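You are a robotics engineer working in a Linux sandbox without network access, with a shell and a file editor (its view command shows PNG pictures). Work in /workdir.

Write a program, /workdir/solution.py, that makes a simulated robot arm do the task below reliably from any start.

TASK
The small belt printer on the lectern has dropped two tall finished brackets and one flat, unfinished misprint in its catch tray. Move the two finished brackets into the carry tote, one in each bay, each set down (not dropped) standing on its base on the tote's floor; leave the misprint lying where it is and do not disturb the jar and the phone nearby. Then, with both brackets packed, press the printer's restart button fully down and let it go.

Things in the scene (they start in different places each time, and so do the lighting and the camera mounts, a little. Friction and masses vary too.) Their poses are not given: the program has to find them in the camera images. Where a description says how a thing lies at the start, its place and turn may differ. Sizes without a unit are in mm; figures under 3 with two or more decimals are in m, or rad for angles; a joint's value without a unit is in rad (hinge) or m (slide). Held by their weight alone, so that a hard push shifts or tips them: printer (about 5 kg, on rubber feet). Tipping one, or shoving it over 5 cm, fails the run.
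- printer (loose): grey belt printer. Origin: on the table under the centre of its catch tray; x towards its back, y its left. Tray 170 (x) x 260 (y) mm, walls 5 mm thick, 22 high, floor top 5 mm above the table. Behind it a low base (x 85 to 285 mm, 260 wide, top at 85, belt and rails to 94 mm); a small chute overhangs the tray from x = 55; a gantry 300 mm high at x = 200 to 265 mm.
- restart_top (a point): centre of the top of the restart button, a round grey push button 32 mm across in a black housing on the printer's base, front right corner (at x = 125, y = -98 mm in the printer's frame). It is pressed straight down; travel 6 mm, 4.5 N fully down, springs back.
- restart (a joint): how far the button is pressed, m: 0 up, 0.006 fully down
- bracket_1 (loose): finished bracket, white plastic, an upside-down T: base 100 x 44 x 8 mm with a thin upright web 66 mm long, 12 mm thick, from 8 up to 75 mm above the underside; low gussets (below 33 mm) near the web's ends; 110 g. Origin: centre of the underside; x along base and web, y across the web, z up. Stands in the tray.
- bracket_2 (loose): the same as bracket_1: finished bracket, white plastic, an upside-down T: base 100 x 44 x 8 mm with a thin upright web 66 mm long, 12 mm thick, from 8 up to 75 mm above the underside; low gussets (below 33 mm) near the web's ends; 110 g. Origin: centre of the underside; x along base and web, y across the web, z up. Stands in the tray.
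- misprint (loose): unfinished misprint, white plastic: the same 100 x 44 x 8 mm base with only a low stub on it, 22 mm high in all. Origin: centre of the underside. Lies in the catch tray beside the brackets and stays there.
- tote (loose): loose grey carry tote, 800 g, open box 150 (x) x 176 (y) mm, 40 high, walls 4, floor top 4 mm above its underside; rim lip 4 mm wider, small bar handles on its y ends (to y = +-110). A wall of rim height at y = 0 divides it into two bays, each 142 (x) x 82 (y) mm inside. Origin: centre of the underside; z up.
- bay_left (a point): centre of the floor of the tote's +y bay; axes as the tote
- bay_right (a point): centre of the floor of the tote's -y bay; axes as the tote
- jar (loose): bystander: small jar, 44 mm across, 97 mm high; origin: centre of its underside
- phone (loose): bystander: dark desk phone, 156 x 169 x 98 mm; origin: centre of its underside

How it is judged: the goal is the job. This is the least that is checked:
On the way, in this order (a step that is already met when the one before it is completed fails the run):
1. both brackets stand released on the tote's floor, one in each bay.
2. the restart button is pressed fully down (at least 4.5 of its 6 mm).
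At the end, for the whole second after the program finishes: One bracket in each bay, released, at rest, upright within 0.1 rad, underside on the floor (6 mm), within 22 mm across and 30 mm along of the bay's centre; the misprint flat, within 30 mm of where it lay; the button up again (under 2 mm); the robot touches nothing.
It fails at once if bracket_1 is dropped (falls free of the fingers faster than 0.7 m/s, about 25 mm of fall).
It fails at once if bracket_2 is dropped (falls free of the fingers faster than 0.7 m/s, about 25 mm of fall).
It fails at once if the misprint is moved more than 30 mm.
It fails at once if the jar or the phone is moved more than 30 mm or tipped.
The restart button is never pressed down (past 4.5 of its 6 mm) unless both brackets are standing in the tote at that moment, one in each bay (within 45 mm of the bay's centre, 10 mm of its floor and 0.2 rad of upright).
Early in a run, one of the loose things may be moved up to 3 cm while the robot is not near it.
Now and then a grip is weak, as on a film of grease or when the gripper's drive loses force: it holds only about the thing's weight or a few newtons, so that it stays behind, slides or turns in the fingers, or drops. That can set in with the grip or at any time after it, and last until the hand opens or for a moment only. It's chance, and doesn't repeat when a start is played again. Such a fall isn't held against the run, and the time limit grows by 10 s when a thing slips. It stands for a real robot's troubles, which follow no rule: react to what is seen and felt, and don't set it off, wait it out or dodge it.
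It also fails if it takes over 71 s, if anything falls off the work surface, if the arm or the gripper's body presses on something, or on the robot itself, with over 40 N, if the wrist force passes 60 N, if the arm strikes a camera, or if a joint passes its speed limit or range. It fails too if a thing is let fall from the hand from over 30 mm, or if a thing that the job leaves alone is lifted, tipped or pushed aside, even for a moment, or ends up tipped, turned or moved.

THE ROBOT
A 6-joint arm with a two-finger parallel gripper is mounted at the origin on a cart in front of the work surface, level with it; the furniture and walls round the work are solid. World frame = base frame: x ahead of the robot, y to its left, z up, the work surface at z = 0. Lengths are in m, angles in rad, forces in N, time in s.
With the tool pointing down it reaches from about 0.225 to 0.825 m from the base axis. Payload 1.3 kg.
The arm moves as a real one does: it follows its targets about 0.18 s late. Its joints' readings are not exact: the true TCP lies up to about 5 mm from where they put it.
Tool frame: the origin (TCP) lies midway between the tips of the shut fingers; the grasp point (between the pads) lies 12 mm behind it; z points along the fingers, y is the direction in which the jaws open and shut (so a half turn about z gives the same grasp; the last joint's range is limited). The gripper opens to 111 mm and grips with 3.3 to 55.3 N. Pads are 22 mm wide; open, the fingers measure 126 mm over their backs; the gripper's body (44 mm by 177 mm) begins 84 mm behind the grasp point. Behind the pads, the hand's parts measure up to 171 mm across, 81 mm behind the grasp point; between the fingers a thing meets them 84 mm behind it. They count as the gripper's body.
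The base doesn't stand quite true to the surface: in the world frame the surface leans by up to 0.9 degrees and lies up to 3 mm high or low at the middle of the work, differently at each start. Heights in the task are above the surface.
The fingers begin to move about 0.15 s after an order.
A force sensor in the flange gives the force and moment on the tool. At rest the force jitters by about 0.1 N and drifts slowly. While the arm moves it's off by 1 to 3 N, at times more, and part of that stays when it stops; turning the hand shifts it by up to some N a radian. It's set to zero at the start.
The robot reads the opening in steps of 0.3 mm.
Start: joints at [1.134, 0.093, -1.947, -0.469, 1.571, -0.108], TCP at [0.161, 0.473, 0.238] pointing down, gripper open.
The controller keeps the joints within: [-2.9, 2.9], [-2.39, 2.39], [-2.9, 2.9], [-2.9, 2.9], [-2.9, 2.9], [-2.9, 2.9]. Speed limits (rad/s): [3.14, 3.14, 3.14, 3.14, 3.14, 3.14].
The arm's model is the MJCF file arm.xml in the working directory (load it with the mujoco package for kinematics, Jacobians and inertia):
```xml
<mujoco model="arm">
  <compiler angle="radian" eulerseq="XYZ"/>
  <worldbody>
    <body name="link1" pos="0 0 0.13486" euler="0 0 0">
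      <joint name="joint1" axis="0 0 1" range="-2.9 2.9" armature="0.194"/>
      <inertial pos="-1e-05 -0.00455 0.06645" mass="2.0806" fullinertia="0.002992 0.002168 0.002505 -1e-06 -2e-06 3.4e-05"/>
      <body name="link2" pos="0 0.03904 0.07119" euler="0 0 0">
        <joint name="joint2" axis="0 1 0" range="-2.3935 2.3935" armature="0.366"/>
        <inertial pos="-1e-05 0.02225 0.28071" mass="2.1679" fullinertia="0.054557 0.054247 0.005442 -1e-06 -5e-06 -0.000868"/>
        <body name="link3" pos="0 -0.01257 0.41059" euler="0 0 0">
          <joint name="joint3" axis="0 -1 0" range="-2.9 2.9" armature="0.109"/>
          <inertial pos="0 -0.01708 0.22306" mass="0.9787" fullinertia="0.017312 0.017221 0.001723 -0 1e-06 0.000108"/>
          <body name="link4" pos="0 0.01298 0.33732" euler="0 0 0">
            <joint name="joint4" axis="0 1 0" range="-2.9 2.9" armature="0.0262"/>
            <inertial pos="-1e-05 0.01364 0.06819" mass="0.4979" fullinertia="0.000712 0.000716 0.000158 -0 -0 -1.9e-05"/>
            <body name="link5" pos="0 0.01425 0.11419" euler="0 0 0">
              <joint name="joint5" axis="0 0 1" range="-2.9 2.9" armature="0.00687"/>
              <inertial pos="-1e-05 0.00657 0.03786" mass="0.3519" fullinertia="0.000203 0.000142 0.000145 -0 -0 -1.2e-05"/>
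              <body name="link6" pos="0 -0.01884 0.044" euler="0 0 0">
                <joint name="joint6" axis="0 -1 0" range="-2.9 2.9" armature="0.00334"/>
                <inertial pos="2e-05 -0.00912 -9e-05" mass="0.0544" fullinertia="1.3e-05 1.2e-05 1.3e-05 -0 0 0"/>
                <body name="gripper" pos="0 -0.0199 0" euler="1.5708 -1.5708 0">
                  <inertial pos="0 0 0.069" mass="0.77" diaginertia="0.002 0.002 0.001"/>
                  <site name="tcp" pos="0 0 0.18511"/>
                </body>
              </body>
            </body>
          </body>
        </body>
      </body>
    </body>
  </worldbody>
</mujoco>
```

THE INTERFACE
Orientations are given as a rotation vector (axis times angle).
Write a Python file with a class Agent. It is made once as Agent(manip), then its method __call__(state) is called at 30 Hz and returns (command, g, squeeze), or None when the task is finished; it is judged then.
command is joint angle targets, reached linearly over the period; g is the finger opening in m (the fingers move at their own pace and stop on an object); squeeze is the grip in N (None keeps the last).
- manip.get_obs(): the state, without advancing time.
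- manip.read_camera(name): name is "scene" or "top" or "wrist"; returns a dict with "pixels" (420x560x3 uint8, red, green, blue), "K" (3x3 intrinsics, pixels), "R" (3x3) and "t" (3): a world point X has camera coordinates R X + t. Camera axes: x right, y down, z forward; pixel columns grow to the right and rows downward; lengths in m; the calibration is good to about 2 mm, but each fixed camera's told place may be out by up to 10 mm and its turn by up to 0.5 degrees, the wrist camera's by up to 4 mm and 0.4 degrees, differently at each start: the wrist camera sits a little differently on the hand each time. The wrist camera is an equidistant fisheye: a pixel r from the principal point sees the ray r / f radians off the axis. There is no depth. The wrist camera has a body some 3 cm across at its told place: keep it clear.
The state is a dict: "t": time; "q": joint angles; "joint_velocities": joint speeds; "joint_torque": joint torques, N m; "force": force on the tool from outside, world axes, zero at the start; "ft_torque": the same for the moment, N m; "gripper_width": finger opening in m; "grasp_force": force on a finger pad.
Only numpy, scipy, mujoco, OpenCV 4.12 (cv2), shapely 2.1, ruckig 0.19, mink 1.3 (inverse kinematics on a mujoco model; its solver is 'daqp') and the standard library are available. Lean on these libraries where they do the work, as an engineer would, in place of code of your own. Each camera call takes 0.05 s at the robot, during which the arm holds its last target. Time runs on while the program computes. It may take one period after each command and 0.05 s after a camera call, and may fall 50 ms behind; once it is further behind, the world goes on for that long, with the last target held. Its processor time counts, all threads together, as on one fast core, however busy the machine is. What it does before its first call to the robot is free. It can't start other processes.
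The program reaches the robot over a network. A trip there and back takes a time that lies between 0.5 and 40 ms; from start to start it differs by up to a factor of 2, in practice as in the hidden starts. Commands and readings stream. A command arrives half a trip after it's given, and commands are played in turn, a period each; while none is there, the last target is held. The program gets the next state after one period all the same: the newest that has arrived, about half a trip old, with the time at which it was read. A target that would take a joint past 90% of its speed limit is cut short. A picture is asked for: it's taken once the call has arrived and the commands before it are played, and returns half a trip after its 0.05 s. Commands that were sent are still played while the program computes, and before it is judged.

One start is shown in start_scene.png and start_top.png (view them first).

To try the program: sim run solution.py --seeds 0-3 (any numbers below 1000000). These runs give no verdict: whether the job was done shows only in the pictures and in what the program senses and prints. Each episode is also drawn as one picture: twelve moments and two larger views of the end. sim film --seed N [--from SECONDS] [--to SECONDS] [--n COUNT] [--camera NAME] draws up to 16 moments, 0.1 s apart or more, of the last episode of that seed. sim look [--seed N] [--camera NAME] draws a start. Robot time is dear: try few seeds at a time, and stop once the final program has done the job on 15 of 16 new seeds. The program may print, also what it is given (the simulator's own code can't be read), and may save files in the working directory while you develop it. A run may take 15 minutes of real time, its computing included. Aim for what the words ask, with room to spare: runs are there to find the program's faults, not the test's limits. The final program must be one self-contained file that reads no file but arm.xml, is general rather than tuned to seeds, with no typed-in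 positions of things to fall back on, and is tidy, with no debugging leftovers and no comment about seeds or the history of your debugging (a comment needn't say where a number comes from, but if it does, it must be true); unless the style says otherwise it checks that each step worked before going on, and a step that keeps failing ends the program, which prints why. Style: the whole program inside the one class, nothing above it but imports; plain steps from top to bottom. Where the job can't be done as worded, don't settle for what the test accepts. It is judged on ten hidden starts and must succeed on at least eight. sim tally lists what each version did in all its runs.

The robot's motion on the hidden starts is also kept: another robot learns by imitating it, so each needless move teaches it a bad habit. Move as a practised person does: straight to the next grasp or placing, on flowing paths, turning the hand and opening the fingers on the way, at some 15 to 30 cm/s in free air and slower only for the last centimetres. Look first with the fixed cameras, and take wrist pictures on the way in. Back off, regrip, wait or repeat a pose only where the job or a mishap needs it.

```bash
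cd /workdir; ls -la; cat arm.xml | head -5; sim --help; nproc; python -V
```

View /workdir/start_scene.png

View /workdir/start_top.png

```text
total 564
drwxr-xr-x  3 agent agent   4096 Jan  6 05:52 .
drwxr-xr-x 23 root  root    4096 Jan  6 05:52 ..
-rw-r--r--  1 agent agent   2086 Jan  1  1970 arm.xml
drwxr-xr-x  2 agent agent   4096 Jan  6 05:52 pics
-rw-r--r--  1 agent agent 308208 Jan  1  1970 start_scene.png
-rw-r--r--  1 agent agent 246512 Jan  1  1970 start_top.png
<mujoco model="arm">
  <compiler angle="radian" eulerseq="XYZ"/>
  <worldbody>
    <body name="link1" pos="0 0 0.13486" euler="0 0 0">
      <joint name="joint1" axis="0 0 1" range="-2.9 2.9" armature="0.194"/>
usage: sim [-h] {run,look,film,tally} ...

positional arguments:
  {run,look,film,tally}

options:
  -h, --help            show this help message and exit
4
Python 3.13.15
```

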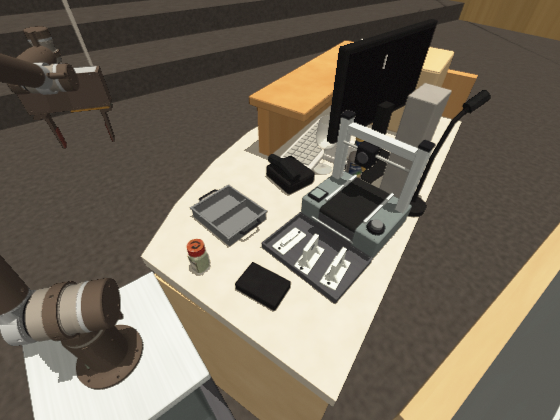

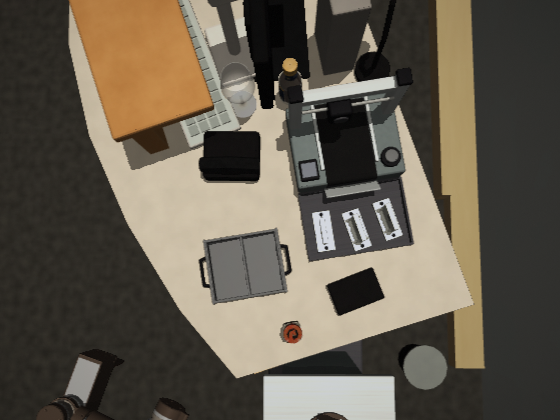

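```bash
cd /workdir; for c in run look film tally; do sim $c --help; done; ls pics; for s in 1 2 3; do sim look --seed $s; done; sim look --seed 1 --camera wrist; ls pics
```

```text
usage: sim run [-h] [--seeds SEEDS] [--film] program

positional arguments:
  program

options:
  -h, --help     show this help message and exit
  --seeds SEEDS
  --film
usage: sim look [-h] [--seed SEED] [--camera CAMERA]

options:
  -h, --help       show this help message and exit
  --seed SEED
  --camera CAMERA
usage: sim film [-h] [--seed SEED] [--from START] [--to STOP] [--n N]
                [--camera CAMERA]

options:
  -h, --help       show this help message and exit
  --seed SEED
  --from START
  --to STOP
  --n N
  --camera CAMERA
usage: sim tally [-h] [program]

positional arguments:
  program

options:
  -h, --help  show this help message and exit
picture: /workdir/pics/look_1.png
picture: /workdir/pics/look_2.png
picture: /workdir/pics/look_3.png
picture: /workdir/pics/look_4.png
look_1.png
look_2.png
look_3.png
look_4.png
```

View /workdir/pics/look_1.png

View /workdir/pics/look_2.png

View /workdir/pics/look_4.png

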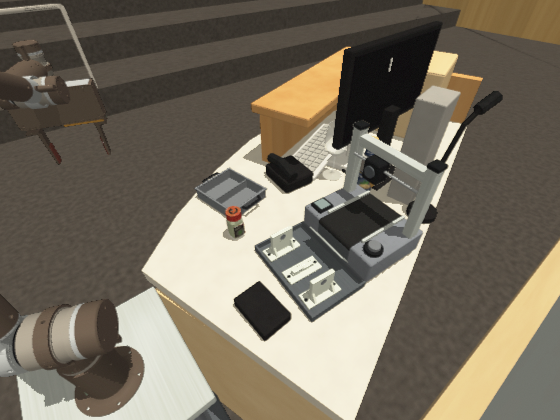

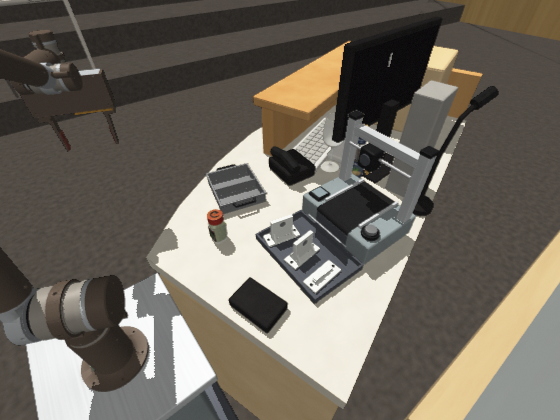

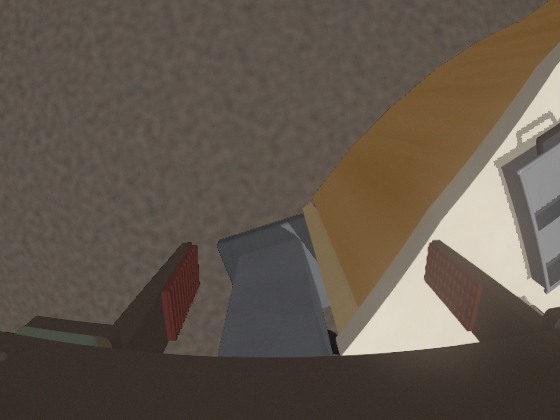

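```bash
cd /workdir; mkdir -p data; cat > cap.py <<'E'
import numpy as np, pickle, os, time
class Agent:
    def __init__(s, m): s.m=m
    def __call__(s, st):
        d={n:s.m.read_camera(n) for n in ("top","scene","wrist")}
        d['st']=st
        print(st, os.getcwd())
        for n in ("top","scene","wrist"):
            c=d[n]; print(n,np.round(c['K'],1).tolist(),np.round(-c['R'].T@c['t'],4),np.round(c['R'],3).tolist(), list(c))
        pickle.dump(d,open('/workdir/data/s_%d.pkl'%time.time_ns(),'wb'))
        return None
E
time sim run cap.py --seeds 0-1; ls data pics
```

```text
seed 0: ran (1.47 s)
  peaks (forces smoothed over 0.04 s; joint_speed as a share of its limit): {'wrist_N': 0.05, 'joint_speed': 0.0}
  printed:
    {'t': 0.0, 'q': array([ 1.13504418,  0.09282005, -1.95404179, -0.45969471,  1.57430129,
           -0.10762606]), 'joint_velocities': array([ 0.00032924, -0.00107046, -0.00124696, -0.00075009, -0.00225547,
            0.00024943]), 'joint_torque': array([-1.61157625e-02, -1.65026166e+01,  7.92148508e+00, -1.57992487e+00,
           -3.90075464e-03,  5.00358533e-03]), 'force': array([0., 0., 0.]), 'ft_torque': array([-4.80906357e-05, -6.76650608e-04,  4.09312990e-04]), 'grasp_force': 0.0, 'gripper_width': 0.11115399999999999} /workdir
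    top [[566.7, 0.0, 281.9], [0.0, 566.7, 217.5], [0.0, 0.0, 1.0]] [0.3907 0.1005 1.4024] [[-0.0, -1.0, -0.007], [-0.995, 0.001, -0.101], [0.101, 0.007, -0.995]] ['pixels', 'K', 'R', 't']
    scene [[300.7, 0.0, 282.3], [0.0, 300.7, 208.4], [0.0, 0.0, 1.0]] [ 0.1261 -0.4127  0.6602] [[0.78, -0.625, -0.033], [-0.443, -0.514, -0.734], [0.442, 0.588, -0.678]] ['pixels', 'K', 'R', 't']
    wrist [[375.3, 0.0, 274.7], [0.0, 375.3, 206.0], [0.0, 0.0, 1.0]] [0.1604 0.541  0.3977] [[0.946, -0.323, -0.007], [-0.311, -0.917, 0.25], [-0.087, -0.234, -0.968]] ['pixels', 'K', 'R', 't']
seed 1: ran (1.47 s)
  peaks (forces smoothed over 0.04 s; joint_speed as a share of its limit): {'wrist_N': 0.03, 'joint_speed': 0.0}
  printed:
    {'t': 0.0, 'q': array([ 1.13869558,  0.09283433, -1.95406032, -0.4596974 ,  1.57669222,
           -0.10770294]), 'joint_velocities': array([-1.65309672e-05, -4.73581024e-04, -1.09093792e-03,  3.49306921e-04,
            4.37805582e-03,  1.41689403e-03]), 'joint_torque': array([-1.17736324e-01, -1.63284644e+01,  7.97038031e+00, -1.58366987e+00,
           -1.29200288e-02,  1.16112349e-02]), 'force': array([0., 0., 0.]), 'ft_torque': array([0.00784277, 0.00522821, 0.00295524]), 'grasp_force': 0.0, 'gripper_width': 0.11115399999999999} /workdir
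    top [[566.7, 0.0, 281.9], [0.0, 566.7, 217.5], [0.0, 0.0, 1.0]] [0.4025 0.1042 1.3932] [[-0.019, -1.0, 0.004], [-0.998, 0.019, -0.065], [0.065, -0.005, -0.998]] ['pixels', 'K', 'R', 't']
    scene [[300.7, 0.0, 282.3], [0.0, 300.7, 208.4], [0.0, 0.0, 1.0]] [ 0.1521 -0.3871  0.6652] [[0.782, -0.623, -0.013], [-0.432, -0.527, -0.731], [0.449, 0.577, -0.682]] ['pixels', 'K', 'R', 't']
    wrist [[375.3, 0.0, 274.7], [0.0, 375.3, 206.0], [0.0, 0.0, 1.0]] [0.1583 0.5417 0.3977] [[0.948, -0.319, -0.009], [-0.307, -0.918, 0.25], [-0.088, -0.234, -0.968]] ['pixels', 'K', 'R', 't']
2 run
data:
s_1799214792952553994.pkl
s_1799214794004017141.pkl

pics:
look_1.png
look_2.png
look_3.png
look_4.png

real	0m4.563s
user	0m0.034s
sys	0m0.008s
```

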